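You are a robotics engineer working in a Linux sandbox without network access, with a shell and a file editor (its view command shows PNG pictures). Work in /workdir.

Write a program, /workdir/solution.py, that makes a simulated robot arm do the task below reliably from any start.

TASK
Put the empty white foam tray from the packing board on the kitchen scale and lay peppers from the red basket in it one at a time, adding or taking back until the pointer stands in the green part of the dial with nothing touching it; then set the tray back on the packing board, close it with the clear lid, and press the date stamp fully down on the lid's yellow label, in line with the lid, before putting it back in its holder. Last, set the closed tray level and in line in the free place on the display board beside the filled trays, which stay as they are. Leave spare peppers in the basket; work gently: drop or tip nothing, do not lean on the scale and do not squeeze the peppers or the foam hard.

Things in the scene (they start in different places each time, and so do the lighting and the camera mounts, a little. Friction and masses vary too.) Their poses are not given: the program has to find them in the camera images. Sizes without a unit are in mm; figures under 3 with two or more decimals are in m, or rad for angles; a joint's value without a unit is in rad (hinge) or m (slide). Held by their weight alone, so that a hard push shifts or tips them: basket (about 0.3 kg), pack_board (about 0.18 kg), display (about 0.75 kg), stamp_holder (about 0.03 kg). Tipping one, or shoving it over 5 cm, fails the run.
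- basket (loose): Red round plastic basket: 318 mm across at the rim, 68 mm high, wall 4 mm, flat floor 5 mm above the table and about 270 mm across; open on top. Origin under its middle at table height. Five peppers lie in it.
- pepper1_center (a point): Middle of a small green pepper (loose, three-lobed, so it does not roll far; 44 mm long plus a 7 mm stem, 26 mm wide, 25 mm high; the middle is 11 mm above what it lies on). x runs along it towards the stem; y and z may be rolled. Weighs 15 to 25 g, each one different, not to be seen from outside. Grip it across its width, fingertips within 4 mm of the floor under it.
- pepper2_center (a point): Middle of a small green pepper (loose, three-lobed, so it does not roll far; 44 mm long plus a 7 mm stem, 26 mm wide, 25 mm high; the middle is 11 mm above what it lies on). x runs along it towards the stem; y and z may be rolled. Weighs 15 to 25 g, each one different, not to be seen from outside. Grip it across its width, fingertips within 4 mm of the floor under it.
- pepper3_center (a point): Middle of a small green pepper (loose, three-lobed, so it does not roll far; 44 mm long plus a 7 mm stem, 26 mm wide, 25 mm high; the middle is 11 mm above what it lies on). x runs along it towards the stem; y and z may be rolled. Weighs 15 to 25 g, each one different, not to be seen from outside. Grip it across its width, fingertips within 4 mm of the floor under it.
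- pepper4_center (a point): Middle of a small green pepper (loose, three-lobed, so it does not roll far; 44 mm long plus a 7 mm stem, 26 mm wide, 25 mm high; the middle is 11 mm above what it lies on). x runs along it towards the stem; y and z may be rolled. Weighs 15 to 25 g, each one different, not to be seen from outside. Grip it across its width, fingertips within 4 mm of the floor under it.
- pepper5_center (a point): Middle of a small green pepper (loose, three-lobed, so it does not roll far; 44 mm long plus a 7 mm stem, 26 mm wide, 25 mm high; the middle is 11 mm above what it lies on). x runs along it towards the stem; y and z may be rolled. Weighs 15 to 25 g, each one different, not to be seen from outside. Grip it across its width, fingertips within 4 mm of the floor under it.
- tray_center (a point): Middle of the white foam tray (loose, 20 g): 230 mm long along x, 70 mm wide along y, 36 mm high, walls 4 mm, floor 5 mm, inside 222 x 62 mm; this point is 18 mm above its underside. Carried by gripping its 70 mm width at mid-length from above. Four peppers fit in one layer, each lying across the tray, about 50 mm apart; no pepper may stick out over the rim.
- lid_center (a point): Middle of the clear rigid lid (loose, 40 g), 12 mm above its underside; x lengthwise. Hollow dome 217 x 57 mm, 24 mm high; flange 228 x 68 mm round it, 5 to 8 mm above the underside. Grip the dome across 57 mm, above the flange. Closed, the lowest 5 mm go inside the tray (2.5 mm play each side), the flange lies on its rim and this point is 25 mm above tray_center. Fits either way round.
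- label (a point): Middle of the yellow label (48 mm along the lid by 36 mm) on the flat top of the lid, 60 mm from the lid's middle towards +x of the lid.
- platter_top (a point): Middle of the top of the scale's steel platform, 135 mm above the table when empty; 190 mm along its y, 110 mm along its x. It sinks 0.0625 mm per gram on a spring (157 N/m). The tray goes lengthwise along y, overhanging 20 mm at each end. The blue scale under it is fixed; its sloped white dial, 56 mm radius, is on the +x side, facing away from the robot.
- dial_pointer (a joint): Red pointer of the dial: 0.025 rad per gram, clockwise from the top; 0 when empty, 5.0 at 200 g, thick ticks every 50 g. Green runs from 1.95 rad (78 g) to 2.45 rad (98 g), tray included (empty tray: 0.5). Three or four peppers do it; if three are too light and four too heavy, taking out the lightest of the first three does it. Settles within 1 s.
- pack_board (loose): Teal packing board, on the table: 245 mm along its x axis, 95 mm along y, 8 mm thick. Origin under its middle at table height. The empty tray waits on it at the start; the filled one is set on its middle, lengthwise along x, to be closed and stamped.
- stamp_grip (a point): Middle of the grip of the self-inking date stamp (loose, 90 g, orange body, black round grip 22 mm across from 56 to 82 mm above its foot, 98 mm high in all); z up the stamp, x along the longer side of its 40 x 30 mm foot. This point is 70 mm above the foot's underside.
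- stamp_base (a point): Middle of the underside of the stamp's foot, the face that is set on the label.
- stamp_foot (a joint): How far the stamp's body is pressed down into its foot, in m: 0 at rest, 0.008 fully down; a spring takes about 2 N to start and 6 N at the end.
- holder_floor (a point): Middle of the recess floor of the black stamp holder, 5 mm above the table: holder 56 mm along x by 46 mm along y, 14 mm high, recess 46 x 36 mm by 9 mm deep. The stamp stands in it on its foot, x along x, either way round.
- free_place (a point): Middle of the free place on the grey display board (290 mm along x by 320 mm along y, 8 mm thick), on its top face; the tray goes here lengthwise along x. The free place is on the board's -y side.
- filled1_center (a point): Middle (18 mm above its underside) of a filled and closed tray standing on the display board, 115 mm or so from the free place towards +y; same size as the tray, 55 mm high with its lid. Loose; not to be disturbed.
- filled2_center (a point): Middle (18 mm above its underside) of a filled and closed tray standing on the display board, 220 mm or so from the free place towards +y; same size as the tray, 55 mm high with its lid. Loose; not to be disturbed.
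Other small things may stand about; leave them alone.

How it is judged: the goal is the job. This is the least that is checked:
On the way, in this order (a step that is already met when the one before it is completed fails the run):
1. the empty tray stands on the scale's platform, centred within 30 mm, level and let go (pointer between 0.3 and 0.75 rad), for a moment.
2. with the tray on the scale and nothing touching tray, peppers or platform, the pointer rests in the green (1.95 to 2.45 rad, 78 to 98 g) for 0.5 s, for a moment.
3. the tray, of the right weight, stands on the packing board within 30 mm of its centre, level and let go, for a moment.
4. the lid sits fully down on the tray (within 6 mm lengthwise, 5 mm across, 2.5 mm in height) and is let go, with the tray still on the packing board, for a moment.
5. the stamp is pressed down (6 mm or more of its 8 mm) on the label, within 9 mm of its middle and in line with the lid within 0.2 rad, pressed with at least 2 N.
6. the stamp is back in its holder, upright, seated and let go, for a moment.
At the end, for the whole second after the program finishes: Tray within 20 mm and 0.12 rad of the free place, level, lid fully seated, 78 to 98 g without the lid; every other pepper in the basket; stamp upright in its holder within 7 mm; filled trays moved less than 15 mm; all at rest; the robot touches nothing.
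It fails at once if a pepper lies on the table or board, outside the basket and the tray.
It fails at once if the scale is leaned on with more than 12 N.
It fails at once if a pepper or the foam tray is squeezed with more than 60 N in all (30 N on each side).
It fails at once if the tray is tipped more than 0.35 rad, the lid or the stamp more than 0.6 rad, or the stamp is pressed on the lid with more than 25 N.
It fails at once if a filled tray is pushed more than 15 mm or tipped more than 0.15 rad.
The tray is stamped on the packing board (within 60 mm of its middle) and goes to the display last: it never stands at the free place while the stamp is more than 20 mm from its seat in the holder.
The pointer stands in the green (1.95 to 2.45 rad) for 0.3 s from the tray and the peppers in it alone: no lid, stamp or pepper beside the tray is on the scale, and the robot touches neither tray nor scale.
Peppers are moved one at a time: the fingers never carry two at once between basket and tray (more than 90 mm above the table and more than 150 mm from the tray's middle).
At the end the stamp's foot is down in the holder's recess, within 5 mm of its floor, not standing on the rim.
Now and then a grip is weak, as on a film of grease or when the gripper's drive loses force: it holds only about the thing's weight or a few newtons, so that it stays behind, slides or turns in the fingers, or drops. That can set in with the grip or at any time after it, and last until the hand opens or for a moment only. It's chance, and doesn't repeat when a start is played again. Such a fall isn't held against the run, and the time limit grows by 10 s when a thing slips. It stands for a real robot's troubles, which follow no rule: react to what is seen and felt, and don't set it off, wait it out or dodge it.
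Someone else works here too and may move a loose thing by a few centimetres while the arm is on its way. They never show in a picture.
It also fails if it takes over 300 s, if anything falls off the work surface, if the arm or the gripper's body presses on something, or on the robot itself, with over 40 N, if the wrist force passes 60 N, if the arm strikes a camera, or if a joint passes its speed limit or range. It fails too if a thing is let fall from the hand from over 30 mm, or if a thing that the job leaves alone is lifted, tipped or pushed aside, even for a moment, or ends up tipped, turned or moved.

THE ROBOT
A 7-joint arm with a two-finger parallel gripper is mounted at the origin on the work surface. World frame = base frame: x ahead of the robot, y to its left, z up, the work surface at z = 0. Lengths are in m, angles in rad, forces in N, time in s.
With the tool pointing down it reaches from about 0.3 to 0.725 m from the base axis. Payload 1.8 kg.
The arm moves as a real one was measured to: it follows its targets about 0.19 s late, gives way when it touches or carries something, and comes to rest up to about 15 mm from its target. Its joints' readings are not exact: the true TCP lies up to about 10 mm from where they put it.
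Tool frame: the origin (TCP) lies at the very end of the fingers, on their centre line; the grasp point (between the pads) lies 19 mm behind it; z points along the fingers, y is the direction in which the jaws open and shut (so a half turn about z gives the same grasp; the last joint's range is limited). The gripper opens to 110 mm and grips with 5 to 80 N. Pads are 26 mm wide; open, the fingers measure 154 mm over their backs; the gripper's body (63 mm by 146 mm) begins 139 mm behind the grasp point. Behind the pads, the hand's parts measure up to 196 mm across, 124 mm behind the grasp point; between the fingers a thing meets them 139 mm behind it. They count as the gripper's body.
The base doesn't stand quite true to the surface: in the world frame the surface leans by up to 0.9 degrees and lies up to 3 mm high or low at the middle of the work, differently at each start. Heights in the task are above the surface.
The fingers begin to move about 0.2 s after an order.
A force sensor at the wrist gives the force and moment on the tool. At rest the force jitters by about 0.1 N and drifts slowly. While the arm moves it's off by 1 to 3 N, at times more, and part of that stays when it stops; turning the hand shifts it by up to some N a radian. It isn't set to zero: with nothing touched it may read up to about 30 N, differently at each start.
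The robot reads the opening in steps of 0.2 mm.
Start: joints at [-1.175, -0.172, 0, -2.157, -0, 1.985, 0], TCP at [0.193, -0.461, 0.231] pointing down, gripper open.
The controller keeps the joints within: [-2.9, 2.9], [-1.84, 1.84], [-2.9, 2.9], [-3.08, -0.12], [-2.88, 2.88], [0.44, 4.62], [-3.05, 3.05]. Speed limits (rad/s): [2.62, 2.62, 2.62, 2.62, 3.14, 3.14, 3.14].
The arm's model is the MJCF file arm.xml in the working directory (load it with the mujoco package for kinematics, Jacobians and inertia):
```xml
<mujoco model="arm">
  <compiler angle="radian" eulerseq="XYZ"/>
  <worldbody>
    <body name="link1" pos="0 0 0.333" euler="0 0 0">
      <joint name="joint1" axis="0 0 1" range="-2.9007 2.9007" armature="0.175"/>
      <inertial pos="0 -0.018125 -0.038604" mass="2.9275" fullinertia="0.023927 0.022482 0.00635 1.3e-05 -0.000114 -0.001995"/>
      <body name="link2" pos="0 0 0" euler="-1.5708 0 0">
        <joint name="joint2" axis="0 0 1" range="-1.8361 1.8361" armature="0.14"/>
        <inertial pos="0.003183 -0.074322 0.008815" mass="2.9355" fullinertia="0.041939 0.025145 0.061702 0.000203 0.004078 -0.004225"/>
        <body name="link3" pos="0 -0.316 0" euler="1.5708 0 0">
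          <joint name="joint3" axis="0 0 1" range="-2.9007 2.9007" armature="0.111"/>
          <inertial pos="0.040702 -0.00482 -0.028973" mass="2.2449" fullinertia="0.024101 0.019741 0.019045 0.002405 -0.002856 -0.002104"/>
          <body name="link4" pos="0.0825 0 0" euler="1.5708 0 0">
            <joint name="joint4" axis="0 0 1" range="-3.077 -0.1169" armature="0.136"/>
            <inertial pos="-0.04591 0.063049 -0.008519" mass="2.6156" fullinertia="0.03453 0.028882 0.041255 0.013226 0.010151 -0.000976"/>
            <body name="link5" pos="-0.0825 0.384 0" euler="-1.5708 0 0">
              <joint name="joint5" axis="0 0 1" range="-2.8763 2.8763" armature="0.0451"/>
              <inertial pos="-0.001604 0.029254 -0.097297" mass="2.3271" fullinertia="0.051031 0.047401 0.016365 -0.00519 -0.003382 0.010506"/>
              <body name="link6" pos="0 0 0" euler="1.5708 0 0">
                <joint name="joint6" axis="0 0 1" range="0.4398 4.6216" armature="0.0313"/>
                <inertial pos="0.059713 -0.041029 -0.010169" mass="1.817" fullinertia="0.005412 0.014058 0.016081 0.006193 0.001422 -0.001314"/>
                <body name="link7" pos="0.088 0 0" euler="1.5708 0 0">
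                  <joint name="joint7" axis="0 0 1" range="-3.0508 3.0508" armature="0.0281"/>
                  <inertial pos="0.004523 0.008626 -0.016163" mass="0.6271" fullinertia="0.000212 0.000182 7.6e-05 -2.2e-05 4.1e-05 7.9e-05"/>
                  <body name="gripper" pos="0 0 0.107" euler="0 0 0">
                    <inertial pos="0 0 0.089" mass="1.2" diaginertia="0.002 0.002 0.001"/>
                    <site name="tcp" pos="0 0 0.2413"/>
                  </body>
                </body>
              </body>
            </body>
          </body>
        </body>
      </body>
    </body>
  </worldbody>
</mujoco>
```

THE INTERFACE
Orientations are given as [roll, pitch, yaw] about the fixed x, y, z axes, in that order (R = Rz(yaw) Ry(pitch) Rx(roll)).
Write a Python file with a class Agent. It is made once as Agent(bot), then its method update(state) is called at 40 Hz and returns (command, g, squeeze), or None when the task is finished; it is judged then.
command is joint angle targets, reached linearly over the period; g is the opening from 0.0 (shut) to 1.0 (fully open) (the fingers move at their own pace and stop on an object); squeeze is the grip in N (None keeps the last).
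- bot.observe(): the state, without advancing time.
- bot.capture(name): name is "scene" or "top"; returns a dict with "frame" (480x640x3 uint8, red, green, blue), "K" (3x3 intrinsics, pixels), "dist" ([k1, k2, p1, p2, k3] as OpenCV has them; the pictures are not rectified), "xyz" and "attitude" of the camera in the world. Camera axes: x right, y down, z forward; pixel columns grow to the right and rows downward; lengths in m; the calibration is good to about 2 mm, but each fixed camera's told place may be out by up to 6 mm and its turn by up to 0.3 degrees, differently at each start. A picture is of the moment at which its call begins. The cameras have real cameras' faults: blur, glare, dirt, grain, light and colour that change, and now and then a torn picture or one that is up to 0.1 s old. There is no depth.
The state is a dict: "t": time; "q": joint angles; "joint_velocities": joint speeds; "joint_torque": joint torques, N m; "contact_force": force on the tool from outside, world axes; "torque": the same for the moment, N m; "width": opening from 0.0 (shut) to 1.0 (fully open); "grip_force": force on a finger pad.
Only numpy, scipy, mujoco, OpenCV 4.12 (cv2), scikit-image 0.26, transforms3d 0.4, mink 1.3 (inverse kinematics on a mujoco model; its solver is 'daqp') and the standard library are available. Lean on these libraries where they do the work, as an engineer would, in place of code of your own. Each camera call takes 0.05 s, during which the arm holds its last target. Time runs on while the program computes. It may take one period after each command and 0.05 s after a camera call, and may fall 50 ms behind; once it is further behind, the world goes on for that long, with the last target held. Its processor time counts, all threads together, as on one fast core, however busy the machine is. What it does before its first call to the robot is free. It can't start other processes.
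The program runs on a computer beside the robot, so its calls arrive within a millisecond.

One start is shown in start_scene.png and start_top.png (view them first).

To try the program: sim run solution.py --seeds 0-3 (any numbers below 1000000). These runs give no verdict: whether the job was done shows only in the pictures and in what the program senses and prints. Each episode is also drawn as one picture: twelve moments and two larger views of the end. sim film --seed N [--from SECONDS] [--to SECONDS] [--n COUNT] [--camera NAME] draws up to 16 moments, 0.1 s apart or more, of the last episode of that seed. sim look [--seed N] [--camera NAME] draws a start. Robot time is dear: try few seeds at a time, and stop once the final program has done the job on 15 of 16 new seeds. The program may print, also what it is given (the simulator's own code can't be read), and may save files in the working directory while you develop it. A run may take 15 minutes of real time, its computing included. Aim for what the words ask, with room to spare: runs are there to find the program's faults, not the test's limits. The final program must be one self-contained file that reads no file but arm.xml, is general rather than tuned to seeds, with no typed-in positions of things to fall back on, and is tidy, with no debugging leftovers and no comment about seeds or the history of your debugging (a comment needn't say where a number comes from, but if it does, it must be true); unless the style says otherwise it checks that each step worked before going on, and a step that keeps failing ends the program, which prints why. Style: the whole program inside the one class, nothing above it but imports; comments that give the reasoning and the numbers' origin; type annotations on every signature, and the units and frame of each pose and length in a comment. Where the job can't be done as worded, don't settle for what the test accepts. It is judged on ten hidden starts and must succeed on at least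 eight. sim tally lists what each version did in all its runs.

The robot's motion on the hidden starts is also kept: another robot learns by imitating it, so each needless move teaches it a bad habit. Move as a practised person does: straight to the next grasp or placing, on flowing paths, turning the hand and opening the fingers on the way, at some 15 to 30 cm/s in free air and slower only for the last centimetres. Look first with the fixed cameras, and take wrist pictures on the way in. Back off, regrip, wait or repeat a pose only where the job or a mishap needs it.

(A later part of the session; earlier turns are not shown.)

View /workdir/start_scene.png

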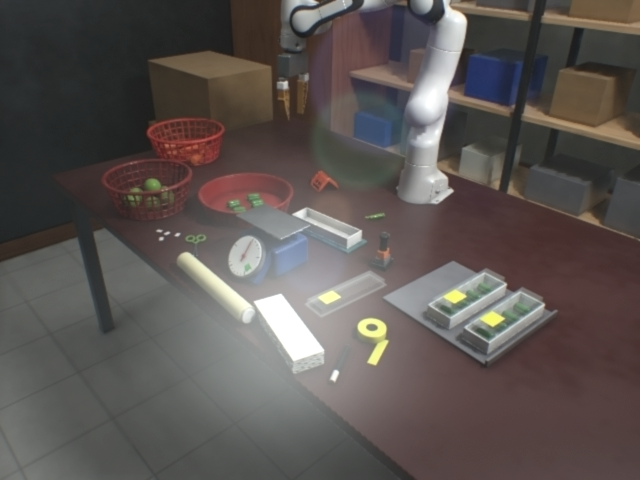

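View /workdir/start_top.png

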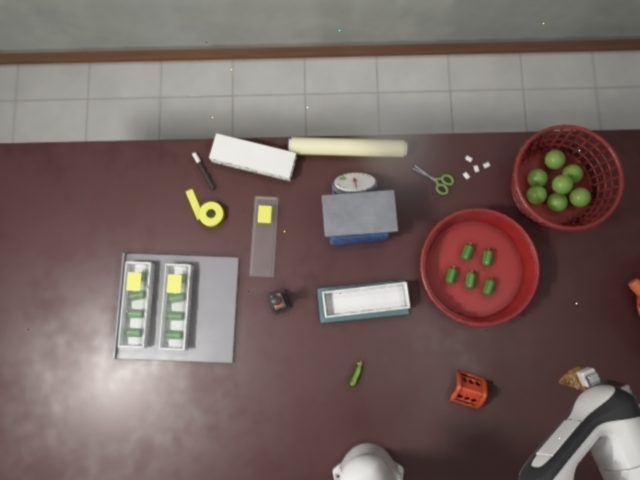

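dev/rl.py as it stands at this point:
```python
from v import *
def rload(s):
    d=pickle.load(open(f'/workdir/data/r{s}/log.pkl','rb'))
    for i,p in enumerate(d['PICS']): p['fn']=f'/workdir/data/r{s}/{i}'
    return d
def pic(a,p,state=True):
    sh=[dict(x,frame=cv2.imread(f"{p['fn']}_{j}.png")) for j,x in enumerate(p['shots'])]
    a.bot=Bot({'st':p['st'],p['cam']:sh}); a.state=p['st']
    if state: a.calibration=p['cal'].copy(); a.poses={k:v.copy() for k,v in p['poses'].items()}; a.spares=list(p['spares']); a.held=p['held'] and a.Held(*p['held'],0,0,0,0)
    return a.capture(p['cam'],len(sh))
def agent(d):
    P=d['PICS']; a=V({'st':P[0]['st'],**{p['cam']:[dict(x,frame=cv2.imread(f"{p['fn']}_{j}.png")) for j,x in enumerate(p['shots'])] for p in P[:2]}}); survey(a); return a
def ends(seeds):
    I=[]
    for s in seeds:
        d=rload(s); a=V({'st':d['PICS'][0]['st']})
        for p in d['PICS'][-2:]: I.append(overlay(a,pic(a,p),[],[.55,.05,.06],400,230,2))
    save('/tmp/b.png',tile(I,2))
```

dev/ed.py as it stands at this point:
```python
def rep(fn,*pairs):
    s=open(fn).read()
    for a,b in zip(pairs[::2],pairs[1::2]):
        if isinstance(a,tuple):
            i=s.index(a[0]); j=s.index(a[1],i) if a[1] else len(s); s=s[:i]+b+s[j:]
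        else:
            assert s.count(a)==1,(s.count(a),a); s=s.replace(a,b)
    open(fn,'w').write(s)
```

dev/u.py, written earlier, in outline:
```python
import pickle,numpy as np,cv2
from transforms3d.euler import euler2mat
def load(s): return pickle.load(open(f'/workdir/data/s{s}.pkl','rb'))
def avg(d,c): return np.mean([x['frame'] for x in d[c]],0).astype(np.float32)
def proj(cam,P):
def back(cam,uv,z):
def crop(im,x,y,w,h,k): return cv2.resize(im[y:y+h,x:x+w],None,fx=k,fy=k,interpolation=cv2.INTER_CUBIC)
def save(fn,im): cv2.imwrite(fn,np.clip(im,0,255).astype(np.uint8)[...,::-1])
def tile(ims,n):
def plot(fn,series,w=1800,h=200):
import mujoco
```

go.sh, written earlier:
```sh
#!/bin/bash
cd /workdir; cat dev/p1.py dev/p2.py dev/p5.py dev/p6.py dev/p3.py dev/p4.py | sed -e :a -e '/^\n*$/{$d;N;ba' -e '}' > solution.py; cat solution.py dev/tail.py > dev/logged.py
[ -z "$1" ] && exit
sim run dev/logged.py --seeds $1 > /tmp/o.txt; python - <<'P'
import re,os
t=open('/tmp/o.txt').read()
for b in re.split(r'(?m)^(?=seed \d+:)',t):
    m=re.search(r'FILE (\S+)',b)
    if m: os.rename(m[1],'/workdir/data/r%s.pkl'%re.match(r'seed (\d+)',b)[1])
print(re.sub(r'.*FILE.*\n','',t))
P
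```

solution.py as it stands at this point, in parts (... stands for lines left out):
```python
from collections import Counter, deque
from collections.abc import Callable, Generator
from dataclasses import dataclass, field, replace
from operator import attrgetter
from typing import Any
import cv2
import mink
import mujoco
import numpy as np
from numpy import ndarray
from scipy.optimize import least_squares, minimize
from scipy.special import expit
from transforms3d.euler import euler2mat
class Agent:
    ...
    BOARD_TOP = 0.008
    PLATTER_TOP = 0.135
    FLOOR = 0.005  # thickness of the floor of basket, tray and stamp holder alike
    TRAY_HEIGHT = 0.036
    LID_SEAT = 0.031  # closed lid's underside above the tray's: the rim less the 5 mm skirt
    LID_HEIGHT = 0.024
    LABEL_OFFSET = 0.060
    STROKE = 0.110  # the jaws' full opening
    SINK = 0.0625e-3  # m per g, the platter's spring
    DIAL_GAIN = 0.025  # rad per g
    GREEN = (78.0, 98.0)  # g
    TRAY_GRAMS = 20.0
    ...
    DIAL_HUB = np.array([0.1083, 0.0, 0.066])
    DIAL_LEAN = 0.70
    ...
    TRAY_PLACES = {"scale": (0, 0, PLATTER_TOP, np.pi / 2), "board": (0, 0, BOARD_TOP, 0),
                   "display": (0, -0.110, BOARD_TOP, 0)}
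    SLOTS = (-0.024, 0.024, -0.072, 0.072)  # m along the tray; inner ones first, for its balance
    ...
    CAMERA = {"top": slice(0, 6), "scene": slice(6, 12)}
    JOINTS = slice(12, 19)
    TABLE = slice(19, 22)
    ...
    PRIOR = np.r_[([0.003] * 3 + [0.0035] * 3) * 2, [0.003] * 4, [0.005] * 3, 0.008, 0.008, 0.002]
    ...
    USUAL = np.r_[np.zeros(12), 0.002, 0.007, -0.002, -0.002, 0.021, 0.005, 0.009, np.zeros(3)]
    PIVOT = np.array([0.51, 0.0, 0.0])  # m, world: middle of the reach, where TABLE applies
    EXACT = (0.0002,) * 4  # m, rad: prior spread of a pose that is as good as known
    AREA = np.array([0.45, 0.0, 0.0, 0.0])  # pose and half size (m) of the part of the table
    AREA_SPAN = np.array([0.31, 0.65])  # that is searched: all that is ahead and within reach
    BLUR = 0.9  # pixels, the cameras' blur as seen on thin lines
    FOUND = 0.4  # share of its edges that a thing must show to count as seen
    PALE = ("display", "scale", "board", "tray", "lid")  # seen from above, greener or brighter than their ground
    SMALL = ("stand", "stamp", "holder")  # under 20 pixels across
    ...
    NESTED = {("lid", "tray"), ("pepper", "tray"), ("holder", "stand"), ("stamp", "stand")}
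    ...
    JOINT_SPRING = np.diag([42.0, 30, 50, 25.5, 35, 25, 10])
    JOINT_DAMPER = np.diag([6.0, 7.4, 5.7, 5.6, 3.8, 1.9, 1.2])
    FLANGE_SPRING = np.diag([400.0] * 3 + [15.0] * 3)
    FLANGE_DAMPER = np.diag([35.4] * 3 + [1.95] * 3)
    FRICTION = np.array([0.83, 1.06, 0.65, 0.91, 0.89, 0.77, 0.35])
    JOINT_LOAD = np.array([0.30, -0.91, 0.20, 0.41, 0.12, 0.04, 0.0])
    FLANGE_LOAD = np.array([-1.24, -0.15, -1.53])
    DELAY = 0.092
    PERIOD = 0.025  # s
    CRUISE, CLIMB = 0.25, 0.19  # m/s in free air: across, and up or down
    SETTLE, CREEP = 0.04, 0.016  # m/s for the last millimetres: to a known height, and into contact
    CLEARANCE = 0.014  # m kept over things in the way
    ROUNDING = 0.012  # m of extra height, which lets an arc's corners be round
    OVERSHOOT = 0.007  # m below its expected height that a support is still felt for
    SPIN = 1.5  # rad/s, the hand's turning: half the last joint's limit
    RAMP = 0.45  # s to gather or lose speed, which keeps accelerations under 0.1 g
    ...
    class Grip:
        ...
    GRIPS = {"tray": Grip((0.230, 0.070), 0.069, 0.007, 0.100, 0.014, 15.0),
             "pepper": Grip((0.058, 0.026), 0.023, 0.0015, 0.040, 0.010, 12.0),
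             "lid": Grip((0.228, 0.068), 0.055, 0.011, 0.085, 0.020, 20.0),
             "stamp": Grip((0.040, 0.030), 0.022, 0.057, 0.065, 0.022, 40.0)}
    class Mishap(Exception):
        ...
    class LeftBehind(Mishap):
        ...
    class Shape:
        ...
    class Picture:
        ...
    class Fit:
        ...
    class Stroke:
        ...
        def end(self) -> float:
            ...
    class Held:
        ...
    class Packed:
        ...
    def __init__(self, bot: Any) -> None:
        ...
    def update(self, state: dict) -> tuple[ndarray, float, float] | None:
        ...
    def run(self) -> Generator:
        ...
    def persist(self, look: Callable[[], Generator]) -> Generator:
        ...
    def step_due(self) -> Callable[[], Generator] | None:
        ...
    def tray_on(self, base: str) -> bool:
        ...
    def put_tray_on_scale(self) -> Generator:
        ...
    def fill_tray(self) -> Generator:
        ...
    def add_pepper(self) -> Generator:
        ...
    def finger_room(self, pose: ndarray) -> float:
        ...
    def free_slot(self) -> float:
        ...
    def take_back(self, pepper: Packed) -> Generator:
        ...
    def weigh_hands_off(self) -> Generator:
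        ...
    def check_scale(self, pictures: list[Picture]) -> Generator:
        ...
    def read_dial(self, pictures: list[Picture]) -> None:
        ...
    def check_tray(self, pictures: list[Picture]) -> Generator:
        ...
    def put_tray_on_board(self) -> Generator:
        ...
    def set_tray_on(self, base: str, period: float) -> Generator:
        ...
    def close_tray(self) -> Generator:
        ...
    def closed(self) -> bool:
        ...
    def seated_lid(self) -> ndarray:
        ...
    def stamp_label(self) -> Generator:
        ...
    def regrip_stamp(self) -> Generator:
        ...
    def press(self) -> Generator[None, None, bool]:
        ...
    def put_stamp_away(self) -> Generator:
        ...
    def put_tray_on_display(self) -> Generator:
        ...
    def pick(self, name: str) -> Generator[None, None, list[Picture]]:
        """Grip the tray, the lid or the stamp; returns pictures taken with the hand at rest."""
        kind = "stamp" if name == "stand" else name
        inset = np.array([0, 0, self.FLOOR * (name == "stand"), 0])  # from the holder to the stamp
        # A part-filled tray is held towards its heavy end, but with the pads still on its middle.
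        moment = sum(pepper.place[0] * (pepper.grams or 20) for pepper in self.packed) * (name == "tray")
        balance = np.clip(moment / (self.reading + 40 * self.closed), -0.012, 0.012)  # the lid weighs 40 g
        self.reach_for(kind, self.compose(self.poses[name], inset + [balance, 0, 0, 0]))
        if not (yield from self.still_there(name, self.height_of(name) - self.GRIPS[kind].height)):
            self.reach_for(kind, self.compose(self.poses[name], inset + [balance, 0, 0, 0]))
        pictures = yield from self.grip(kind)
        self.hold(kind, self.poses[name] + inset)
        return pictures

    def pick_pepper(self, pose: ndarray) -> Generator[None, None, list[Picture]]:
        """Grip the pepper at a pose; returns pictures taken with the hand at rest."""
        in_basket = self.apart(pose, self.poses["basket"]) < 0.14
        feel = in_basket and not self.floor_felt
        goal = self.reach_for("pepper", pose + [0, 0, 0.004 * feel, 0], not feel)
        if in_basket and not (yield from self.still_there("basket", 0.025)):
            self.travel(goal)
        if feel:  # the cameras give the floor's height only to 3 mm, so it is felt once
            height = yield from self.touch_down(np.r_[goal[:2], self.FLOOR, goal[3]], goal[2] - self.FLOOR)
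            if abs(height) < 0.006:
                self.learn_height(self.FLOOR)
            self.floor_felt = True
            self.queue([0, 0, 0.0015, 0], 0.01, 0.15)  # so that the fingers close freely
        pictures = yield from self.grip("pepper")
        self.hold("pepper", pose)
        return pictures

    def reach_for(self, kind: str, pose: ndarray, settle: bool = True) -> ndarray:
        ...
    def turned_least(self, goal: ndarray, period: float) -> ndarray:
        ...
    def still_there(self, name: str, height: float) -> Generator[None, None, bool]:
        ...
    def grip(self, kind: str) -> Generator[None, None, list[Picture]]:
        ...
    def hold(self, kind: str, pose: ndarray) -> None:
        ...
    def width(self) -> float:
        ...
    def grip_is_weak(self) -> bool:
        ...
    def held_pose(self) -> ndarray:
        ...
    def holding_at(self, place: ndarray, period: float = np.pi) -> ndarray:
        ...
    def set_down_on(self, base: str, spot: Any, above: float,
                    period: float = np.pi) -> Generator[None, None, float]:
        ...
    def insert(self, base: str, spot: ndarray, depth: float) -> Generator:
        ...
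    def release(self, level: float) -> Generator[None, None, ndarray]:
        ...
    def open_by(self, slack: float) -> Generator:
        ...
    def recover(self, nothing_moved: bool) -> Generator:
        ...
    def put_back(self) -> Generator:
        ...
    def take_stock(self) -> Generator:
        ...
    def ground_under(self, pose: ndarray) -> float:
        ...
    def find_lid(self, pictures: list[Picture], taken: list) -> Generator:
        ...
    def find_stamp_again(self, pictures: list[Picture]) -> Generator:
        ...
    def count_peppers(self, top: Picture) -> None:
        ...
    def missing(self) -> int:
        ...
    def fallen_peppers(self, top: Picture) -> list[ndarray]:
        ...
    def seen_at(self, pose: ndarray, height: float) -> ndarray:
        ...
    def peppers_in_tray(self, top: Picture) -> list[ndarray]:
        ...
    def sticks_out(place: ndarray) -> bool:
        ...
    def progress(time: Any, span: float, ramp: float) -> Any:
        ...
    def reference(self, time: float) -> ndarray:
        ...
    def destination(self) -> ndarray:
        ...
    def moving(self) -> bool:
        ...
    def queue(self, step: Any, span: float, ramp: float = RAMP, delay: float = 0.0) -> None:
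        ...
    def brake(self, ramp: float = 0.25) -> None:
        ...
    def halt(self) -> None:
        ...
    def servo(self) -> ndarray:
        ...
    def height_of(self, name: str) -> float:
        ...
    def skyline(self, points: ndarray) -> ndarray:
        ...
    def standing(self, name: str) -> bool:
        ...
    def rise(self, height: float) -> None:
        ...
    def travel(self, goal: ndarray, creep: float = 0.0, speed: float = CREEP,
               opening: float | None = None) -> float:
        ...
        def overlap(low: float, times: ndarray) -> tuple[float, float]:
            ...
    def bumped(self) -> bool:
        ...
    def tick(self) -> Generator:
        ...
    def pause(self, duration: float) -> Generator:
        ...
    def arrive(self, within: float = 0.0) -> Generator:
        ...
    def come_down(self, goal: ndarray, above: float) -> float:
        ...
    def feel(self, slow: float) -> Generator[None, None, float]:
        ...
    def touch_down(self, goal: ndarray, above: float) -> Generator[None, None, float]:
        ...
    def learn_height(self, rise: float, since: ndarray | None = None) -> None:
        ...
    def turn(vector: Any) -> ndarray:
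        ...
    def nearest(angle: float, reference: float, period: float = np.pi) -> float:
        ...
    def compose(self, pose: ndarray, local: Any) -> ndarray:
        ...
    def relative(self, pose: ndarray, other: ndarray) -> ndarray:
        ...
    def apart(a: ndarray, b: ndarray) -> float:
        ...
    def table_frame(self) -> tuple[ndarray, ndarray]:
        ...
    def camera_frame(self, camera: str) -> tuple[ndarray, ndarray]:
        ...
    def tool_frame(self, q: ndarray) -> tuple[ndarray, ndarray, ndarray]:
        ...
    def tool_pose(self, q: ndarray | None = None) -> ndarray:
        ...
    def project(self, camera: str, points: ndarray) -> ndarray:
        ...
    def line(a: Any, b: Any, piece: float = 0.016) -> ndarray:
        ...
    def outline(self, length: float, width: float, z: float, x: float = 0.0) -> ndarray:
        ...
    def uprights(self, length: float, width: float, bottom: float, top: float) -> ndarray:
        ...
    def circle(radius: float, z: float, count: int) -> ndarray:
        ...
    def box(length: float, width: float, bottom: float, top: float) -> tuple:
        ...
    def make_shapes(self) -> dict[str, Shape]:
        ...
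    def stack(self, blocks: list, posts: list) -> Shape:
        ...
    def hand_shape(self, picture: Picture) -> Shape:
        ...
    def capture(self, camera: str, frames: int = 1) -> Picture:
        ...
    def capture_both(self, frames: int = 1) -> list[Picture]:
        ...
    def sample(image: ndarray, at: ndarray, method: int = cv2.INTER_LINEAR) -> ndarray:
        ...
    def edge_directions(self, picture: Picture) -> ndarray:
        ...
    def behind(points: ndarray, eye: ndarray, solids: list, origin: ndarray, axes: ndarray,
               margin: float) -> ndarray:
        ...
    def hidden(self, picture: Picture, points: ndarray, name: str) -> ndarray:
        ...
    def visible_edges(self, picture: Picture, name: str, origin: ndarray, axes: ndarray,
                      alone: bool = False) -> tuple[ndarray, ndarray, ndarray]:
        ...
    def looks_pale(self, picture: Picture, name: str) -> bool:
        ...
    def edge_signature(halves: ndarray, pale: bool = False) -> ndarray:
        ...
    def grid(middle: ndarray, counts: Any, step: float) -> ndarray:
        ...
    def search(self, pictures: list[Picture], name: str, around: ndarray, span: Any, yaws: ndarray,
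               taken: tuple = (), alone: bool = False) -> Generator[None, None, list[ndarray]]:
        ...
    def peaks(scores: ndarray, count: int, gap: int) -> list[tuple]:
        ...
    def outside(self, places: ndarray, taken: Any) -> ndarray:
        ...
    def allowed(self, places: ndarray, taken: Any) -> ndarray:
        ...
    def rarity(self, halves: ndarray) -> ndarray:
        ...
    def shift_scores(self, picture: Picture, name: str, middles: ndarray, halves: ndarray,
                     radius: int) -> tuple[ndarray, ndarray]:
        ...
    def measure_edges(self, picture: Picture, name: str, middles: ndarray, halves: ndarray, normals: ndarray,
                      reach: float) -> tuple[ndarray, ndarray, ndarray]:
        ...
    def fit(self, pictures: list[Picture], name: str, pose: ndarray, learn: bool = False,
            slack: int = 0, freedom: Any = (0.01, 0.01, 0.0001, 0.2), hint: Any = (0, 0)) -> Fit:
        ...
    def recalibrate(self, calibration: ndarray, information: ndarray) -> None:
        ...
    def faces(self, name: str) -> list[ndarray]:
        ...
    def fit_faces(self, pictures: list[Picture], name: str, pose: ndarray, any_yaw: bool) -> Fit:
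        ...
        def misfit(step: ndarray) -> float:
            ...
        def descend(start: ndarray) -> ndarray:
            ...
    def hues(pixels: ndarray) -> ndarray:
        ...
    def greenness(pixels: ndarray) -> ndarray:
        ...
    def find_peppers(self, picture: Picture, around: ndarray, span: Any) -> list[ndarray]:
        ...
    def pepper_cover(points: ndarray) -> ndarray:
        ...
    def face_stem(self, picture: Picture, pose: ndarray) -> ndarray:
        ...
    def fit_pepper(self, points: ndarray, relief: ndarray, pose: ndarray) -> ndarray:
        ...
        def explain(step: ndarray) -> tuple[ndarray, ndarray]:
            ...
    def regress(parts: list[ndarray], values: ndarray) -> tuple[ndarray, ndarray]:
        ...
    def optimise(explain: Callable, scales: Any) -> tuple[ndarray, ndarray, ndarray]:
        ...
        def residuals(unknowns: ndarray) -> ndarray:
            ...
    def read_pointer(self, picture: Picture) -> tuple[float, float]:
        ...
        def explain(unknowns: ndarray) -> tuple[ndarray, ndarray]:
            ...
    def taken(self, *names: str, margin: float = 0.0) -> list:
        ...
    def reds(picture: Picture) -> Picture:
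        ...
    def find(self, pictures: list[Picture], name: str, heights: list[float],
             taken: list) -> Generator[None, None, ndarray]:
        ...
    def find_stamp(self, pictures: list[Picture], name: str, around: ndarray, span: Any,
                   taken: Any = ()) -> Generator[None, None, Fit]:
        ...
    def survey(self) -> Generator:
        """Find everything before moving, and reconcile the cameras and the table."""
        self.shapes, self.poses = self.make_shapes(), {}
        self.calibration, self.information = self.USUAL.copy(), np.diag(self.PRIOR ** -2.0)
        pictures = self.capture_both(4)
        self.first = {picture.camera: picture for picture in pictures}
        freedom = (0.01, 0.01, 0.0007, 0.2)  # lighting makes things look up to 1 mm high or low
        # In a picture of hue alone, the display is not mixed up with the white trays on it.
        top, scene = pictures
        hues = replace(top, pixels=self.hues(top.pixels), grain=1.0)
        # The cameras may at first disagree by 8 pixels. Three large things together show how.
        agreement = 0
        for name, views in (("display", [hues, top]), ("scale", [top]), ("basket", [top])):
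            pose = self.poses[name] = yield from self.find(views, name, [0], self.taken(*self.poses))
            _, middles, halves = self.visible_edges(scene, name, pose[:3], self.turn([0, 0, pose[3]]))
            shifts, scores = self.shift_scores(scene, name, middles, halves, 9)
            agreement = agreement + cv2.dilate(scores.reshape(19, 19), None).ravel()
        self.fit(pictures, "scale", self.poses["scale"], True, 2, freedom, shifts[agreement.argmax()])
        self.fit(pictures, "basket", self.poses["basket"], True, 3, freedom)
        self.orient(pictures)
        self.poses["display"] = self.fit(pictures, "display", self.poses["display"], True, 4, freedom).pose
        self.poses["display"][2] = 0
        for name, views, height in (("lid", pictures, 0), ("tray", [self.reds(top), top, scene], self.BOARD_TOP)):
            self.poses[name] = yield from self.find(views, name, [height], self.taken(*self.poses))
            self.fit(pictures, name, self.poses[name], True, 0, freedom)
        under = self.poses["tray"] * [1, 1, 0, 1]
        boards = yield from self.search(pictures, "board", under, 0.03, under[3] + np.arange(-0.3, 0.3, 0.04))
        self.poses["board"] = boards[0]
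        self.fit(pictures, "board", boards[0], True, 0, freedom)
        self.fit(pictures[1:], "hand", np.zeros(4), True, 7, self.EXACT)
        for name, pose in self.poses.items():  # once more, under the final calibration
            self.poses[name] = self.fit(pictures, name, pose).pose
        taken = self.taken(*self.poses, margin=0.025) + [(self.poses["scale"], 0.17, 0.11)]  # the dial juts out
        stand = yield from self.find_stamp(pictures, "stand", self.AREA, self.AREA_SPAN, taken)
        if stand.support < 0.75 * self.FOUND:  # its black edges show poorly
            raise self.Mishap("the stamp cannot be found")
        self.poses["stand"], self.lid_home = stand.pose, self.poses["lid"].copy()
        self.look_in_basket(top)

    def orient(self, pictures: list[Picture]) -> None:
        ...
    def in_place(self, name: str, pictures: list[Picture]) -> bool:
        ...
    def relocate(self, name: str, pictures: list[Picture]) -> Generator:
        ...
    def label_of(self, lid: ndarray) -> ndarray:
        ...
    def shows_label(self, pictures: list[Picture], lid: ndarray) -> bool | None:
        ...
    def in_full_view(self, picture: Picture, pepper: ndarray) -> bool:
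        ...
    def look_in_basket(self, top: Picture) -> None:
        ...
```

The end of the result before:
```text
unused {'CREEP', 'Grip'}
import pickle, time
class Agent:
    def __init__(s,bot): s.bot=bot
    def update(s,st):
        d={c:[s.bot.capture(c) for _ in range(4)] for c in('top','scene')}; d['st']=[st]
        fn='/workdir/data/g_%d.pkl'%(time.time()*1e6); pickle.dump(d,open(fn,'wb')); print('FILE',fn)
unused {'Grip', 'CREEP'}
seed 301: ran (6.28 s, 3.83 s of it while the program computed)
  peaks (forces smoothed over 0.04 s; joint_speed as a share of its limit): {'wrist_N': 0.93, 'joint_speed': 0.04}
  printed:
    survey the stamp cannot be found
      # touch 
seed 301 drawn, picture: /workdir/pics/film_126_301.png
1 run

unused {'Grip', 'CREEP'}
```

```bash
cd /workdir/dev && export OMP_NUM_THREADS=1 && python - <<'E'
from rl import *
import multiprocessing as mp
n=59
for s,i in((301,0),(301,2),(303,0)):
    P=rload(s)['PICS']; pickle.dump({'st':P[0]['st'],**{p['cam']:[dict(x,frame=cv2.imread(f"{p['fn']}_{j}.png")) for j,x in enumerate(p['shots'])] for p in P[i:i+2]}},open(f'../data/s{n}.pkl','wb')); n+=1
class W(V):
    def find_stamp(s,*a):
        s.r=yield from V.find_stamp(s,*a); return s.r
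def one(s):
    a=W(load(s))
    try: survey(a)
    except a.Mishap: pass
    p=a.r.pose
    return s,a.r.support,p,[overlay(a,c,it,p[:3]+[0,0,.04],44,56,5) for c in a.first.values() for it in([],[('stand',p)])]
R=mp.Pool(4).map(one,range(62)); print(sorted((round(float(r[1]),2),r[0]) for r in R)[:10]); print([r[2] for r in R[59:]])
save('/tmp/b.png',tile([i for r in R[59:61] for i in r[3]],8))
E
```

View /tmp/b.png

```text
[(0.29, 59), (0.34, 20), (0.35, 60), (0.42, 50), (0.44, 39), (0.45, 25), (0.45, 45), (0.46, 47), (0.46, 49), (0.46, 61)]
[array([0.617, 0.26 , 0.   , 2.862]), array([0.617, 0.26 , 0.   , 2.868]), array([0.454, 0.266, 0.   , 0.085])]
```

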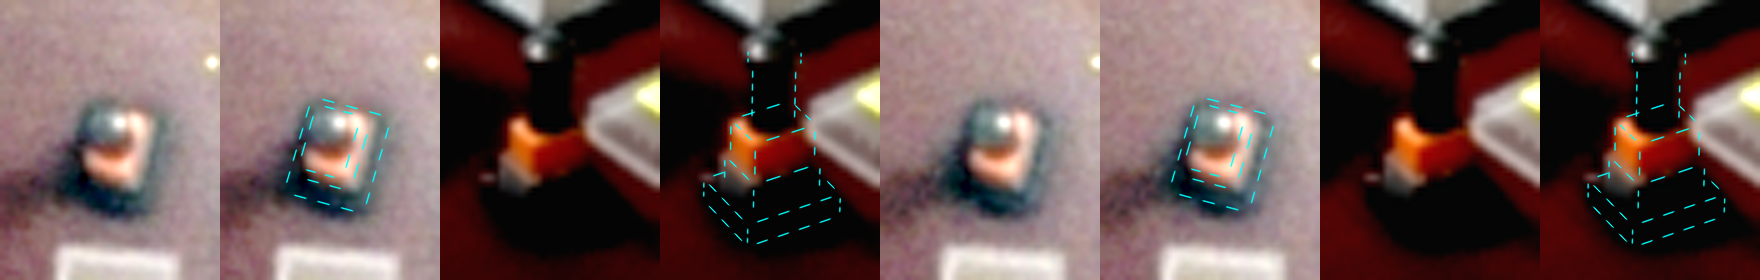

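```bash
cd /workdir/dev && export OMP_NUM_THREADS=1 && python - <<'E'
from ed import rep
rep('p4.py','if stand.support < 0.75 * self.FOUND:','if stand.support < 0.5 * self.FOUND:')
E
./go.sh; cd /workdir; md5sum solution.py; awk 'length>120' solution.py; sim run solution.py --seeds 400-407 | cut -c1-240
```

```text
unused {'CREEP', 'Grip'}
1149a32b98ae42e69550d6e0c40604ac  solution.py
seed 400: ran (67.11 s, 1.68 s of it while the program computed)
  peaks (forces smoothed over 0.04 s; joint_speed as a share of its limit): {'wrist_N': 13.78, 'joint_speed': 0.62}
  printed:
    Done: 4 peppers, 91.2 g with the tray.
seed 401: ran (67.32 s, 1.77 s of it while the program computed)
  peaks (forces smoothed over 0.04 s; joint_speed as a share of its limit): {'wrist_N': 10.0, 'joint_speed': 0.62}; upsets: ['lid was moved 19 mm at 44.1 s']
  printed:
    Done: 4 peppers, 89.1 g with the tray.
seed 402: ran (72.51 s, 1.58 s of it while the program computed)
  peaks (forces smoothed over 0.04 s; joint_speed as a share of its limit): {'wrist_N': 10.23, 'joint_speed': 0.65}; upsets: ['lid was moved 20 mm at 4.0 s']
  printed:
    44.9 s, close_tray: the lid has slipped in the fingers.
    Done: 4 peppers, 91.9 g with the tray.
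seed 403: ran (67.34 s, 1.39 s of it while the program computed)
  peaks (forces smoothed over 0.04 s; joint_speed as a share of its limit): {'wrist_N': 13.95, 'joint_speed': 0.64}; upsets: ['lid was moved 28 mm at 4.3 s']
  printed:
    Done: 4 peppers, 88.8 g with the tray.
seed 404: ran (56.69 s, 1.94 s of it while the program computed)
  peaks (forces smoothed over 0.04 s; joint_speed as a share of its limit): {'wrist_N': 9.95, 'joint_speed': 0.54}; upsets: ['lid was moved 27 mm at 33.6 s']
  printed:
    Done: 3 peppers, 88.3 g with the tray.
seed 405: ran (67.2 s, 1.77 s of it while the program computed)
  peaks (forces smoothed over 0.04 s; joint_speed as a share of its limit): {'wrist_N': 10.62, 'joint_speed': 0.64}
  printed:
    Done: 4 peppers, 95.3 g with the tray.
seed 406: ran (65.88 s, 1.75 s of it while the program computed)
  peaks (forces smoothed over 0.04 s; joint_speed as a share of its limit): {'wrist_N': 10.09, 'joint_speed': 0.54}
  printed:
    Done: 4 peppers, 94.5 g with the tray.
seed 407: ran (63.9 s, 1.7 s of it while the program computed)
  peaks (forces smoothed over 0.04 s; joint_speed as a share of its limit): {'wrist_N': 10.0, 'joint_speed': 0.57}
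  printed:
    Done: 4 peppers, 91.1 g with the tray.
seed 400 drawn, picture: /workdir/pics/film_134_400.png
seed 401 drawn, picture: /workdir/pics/film_134_401.png
seed 402 drawn, picture: /workdir/pics/film_134_402.png
seed 403 drawn, picture: /workdir/pics/film_134_403.png
seed 404 drawn, picture: /workdir/pics/film_134_404.png
seed 405 drawn, picture: /workdir/pics/film_134_405.png
seed 406 drawn, picture: /workdir/pics/film_134_406.png
seed 407 drawn, picture: /workdir/pics/film_134_407.png
8 run
```

```bash
cd /workdir && export OMP_NUM_THREADS=1 && sim run solution.py --seeds 408-415 | cut -c1-240; cd dev; python - <<'E'
from u import *
import glob
for k,S in enumerate((range(400,408),range(408,416))):
    I=[]
    for s in S:
        im=cv2.imread(glob.glob(f'/workdir/pics/film_*_{s}.png')[0])[...,::-1]
        x=cv2.resize(np.hstack([im[850:1040,80:530],im[860:1050,900:1170]]),None,fx=1.35,fy=1.35,interpolation=cv2.INTER_CUBIC); cv2.putText(x,str(s),(4,18),0,.6,(255,255,0),2); I.append(x)
    save(f'/tmp/e{k}.png',tile(I,2))
E
```

View /tmp/e0.png

View /tmp/e1.png

```text
seed 408: ran (63.98 s, 1.7 s of it while the program computed)
  peaks (forces smoothed over 0.04 s; joint_speed as a share of its limit): {'wrist_N': 9.77, 'joint_speed': 0.64}; upsets: ['lid was moved 26 mm at 4.3 s']
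  printed:
    Done: 4 peppers, 95.2 g with the tray.
seed 409: ran (68.57 s, 1.59 s of it while the program computed)
  peaks (forces smoothed over 0.04 s; joint_speed as a share of its limit): {'wrist_N': 14.42, 'joint_speed': 0.65}
  printed:
    Done: 3 peppers, 81.4 g with the tray.
seed 410: ran (68.18 s, 1.93 s of it while the program computed)
  peaks (forces smoothed over 0.04 s; joint_speed as a share of its limit): {'wrist_N': 9.53, 'joint_speed': 0.56}
  printed:
    38.6 s, close_tray: the lid has slipped in the fingers.
    Done: 3 peppers, 80.9 g with the tray.
seed 411: ran (59.58 s, 1.81 s of it while the program computed)
  peaks (forces smoothed over 0.04 s; joint_speed as a share of its limit): {'wrist_N': 9.67, 'joint_speed': 0.64}; upsets: ['lid was moved 29 mm at 34.4 s']
  printed:
    17.1 s, fill_tray: the grip on the pepper went weak.
    Done: 3 peppers, 81.7 g with the tray.
seed 412: ran (69.68 s, 1.75 s of it while the program computed)
  peaks (forces smoothed over 0.04 s; joint_speed as a share of its limit): {'wrist_N': 14.23, 'joint_speed': 0.57}
  printed:
    Done: 3 peppers, 85.2 g with the tray.
seed 413: ran (67.94 s, 1.89 s of it while the program computed)
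  peaks (forces smoothed over 0.04 s; joint_speed as a share of its limit): {'wrist_N': 10.57, 'joint_speed': 0.59}; upsets: ['lid was moved 29 mm at 26.8 s']
  printed:
    Done: 4 peppers, 95.5 g with the tray.
seed 414: ran (55.41 s, 1.81 s of it while the program computed)
  peaks (forces smoothed over 0.04 s; joint_speed as a share of its limit): {'wrist_N': 9.67, 'joint_speed': 0.62}
  printed:
    Done: 3 peppers, 81.8 g with the tray.
seed 415: ran (66.09 s, 1.77 s of it while the program computed)
  peaks (forces smoothed over 0.04 s; joint_speed as a share of its limit): {'wrist_N': 9.79, 'joint_speed': 0.64}
  printed:
    5.6 s, put_tray_on_scale: the grip on the tray went weak.
    Done: 4 peppers, 95.3 g with the tray.
seed 408 drawn, picture: /workdir/pics/film_142_408.png
seed 409 drawn, picture: /workdir/pics/film_142_409.png
seed 410 drawn, picture: /workdir/pics/film_142_410.png
seed 411 drawn, picture: /workdir/pics/film_142_411.png
seed 412 drawn, picture: /workdir/pics/film_142_412.png
seed 413 drawn, picture: /workdir/pics/film_142_413.png
seed 414 drawn, picture: /workdir/pics/film_142_414.png
seed 415 drawn, picture: /workdir/pics/film_142_415.png
8 run
```

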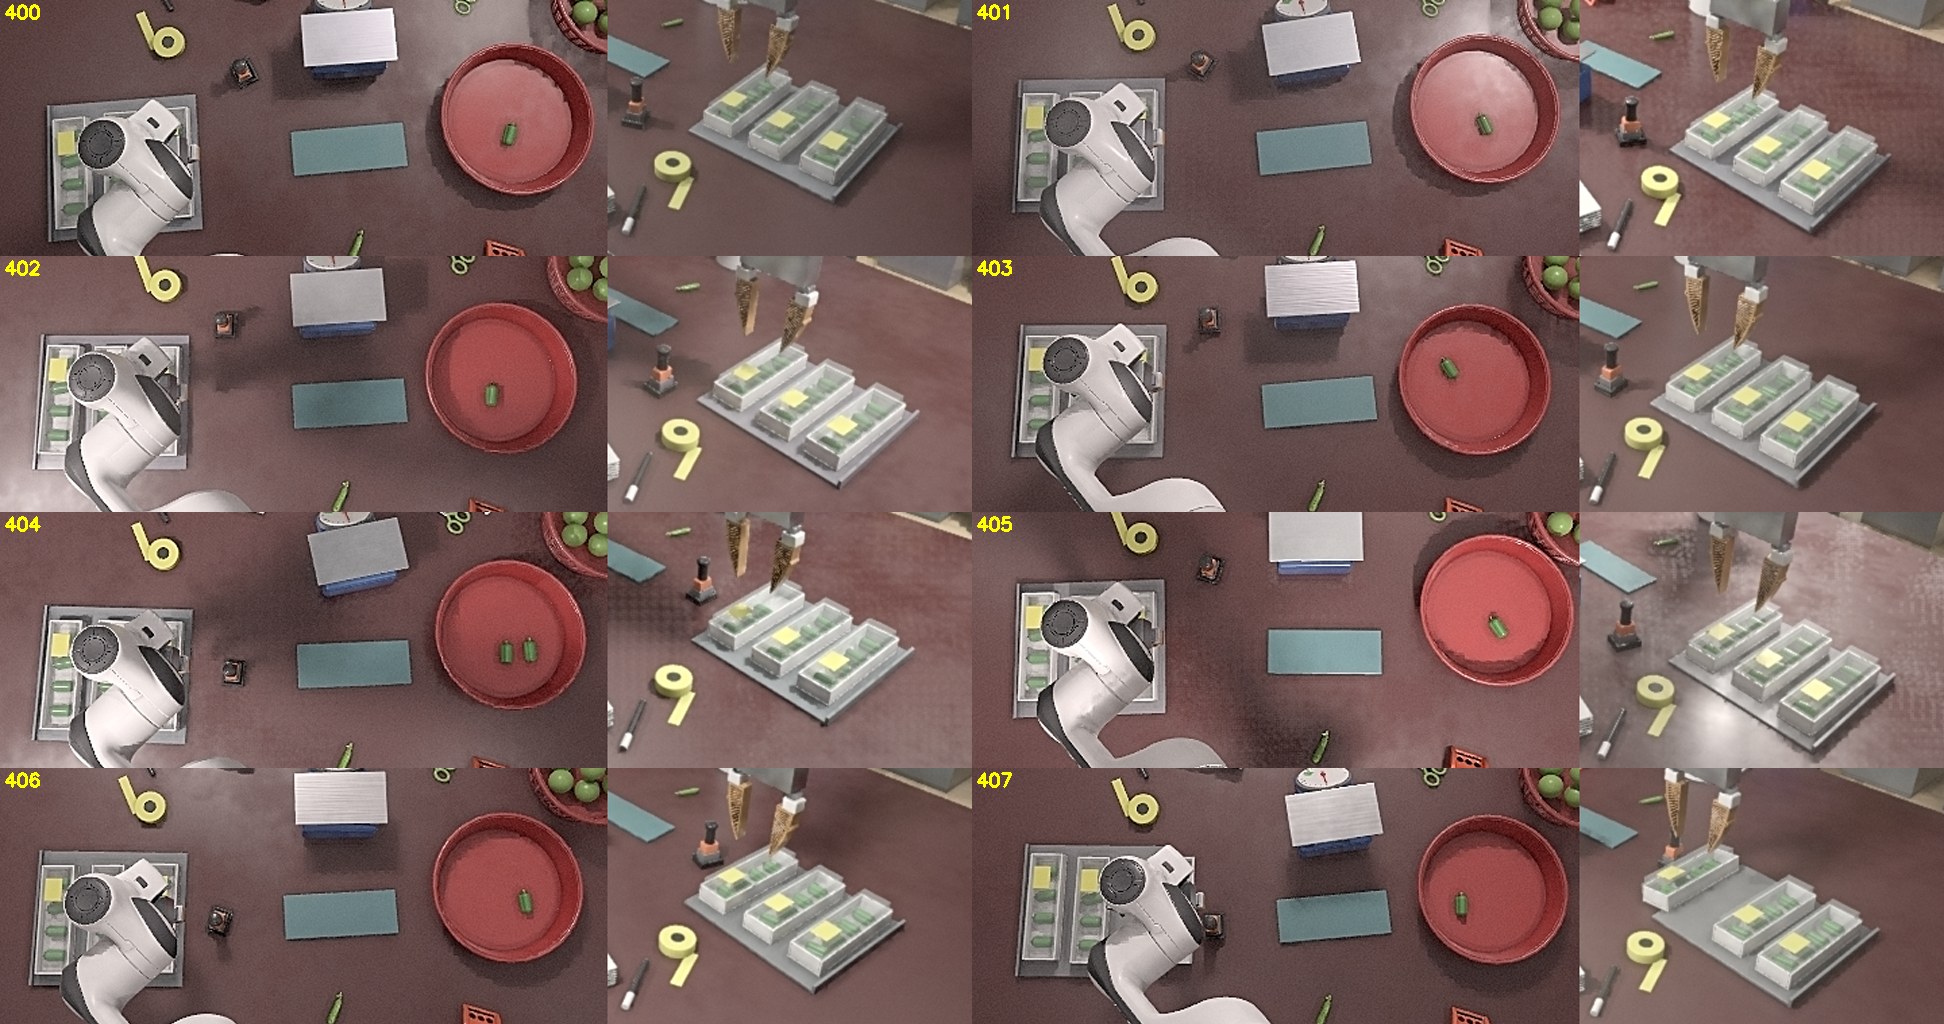

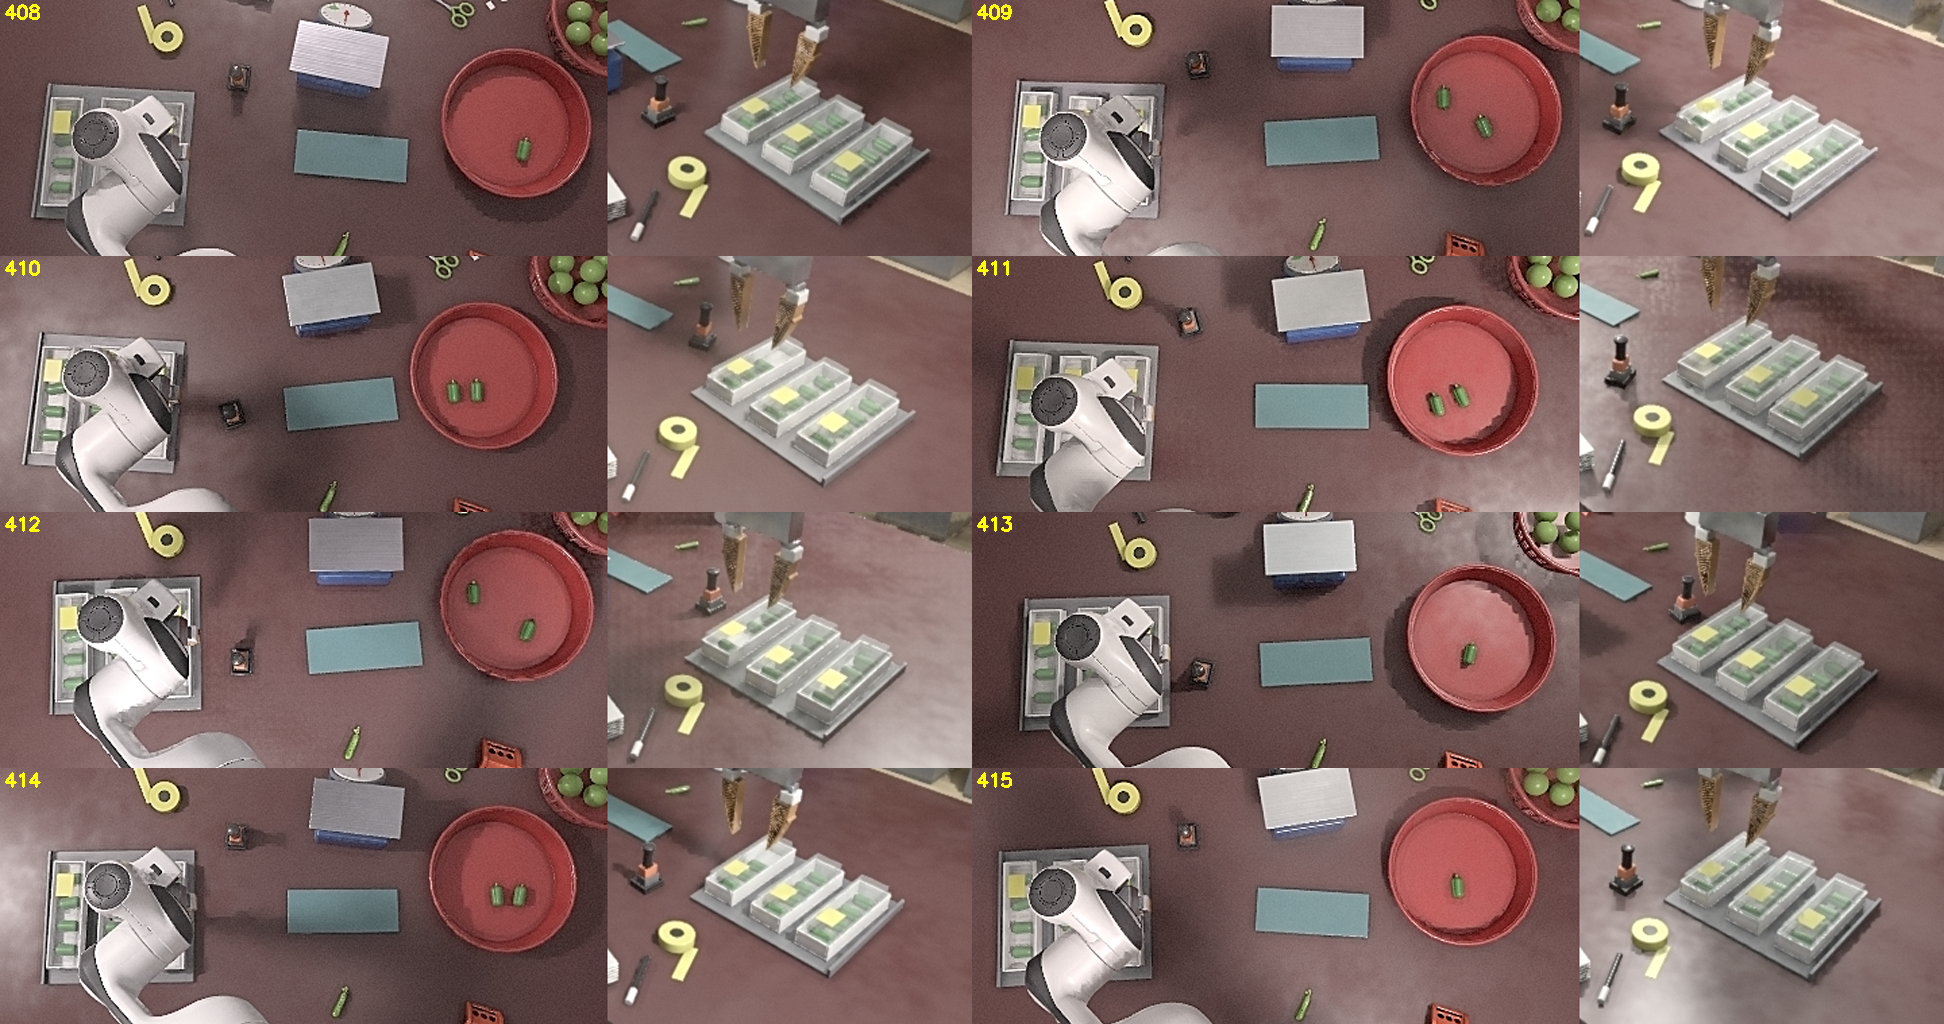

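```bash
cd /workdir/dev && export OMP_NUM_THREADS=1 && python - <<'E'
from rl import *
import glob
I=[]
for s in [100,101,102,103,104,106,107,200,201,202,204,205,206,300,301,302,304,305,306,307,20,50,203,207]:
    fs=sorted(glob.glob(f'/workdir/pics/film_*_{s}.png'),key=lambda f:int(f.split('_')[1])); im=cv2.imread(fs[0 if s==301 else -1])[...,::-1]
    x=cv2.resize(im[860:1050,900:1170],None,fx=1.15,fy=1.15,interpolation=cv2.INTER_CUBIC); cv2.putText(x,str(s),(4,18),0,.6,(255,255,0),2); I.append(x)
save('/tmp/e0.png',tile(I,6))
for s in (8,9,14,16,17,18,19,20,22,23,24,28,29,46,50,203,207):
    d=rload(s); a=V({'st':d['PICS'][0]['st']}); P=d['PICS']; a.first={p.camera:p for p in(pic(a,P[0]),pic(a,P[1]))}
    sh=a.shapes['display']; sh.edges=sh.edges[sh.edges[:,0,1]<.159]
    for p in P[2:]:
        if p['why']=='still_there' and p['held'] and p['held'][0]=='tray' and 'lid' not in p['poses']:
            c=pic(a,p); pose=a.poses['display']; f=a.first[c.camera]
            pts=a.grid(np.array([0,.06,.04]),(28,20),.005).reshape(-1,3)@a.turn([0,0,pose[3]]).T+pose[:3]; pts=pts[~a.hidden(c,pts,'display')][None]
            g=lambda q,x:a.sample(a.edge_directions(q),a.project(c.camera,x)).ravel()
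            _,M,H=a.visible_edges(c,'display',pose[:3],a.turn([0,0,pose[3]]))
            print(s,c.camera,pts.shape[1],a.in_place('display',[c]),len(M),'%.2f'%np.corrcoef(g(f,pts),g(c,pts))[0,1],'moved %.2f'%max(np.corrcoef(g(f,pts+[.012*np.cos(t),.012*np.sin(t),0]),g(c,pts))[0,1] for t in np.arange(0,6.2,.39)))
E
```

View /tmp/e0.png

```text
8 scene 2337 True 45 0.95 moved 0.59
9 scene 2337 True 45 0.99 moved 0.54
14 scene 2337 True 48 0.96 moved 0.53
16 scene 2337 True 49 0.92 moved 0.51
17 scene 2337 True 47 0.99 moved 0.52
18 scene 2337 True 52 0.99 moved 0.50
19 scene 2337 True 45 0.95 moved 0.56
20 scene 2337 True 45 0.89 moved 0.52
22 scene 2337 True 44 0.99 moved 0.55
23 scene 2337 True 49 0.99 moved 0.54
24 scene 2337 True 51 1.00 moved 0.56
24 scene 2337 True 49 1.00 moved 0.56
28 scene 2337 True 47 0.97 moved 0.52
29 scene 2337 True 46 0.97 moved 0.55
46 scene 2337 True 51 1.00 moved 0.52
50 scene 2337 True 49 0.92 moved 0.51
203 scene 2337 True 0 nan moved nan
207 scene 2337 True 48 1.00 moved 0.54
numpy/lib/_function_base_impl.py:3065: RuntimeWarning: invalid value encountered in divide
  c /= stddev[:, None]
numpy/lib/_function_base_impl.py:3066: RuntimeWarning: invalid value encountered in divide
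  c /= stddev[None, :]
```

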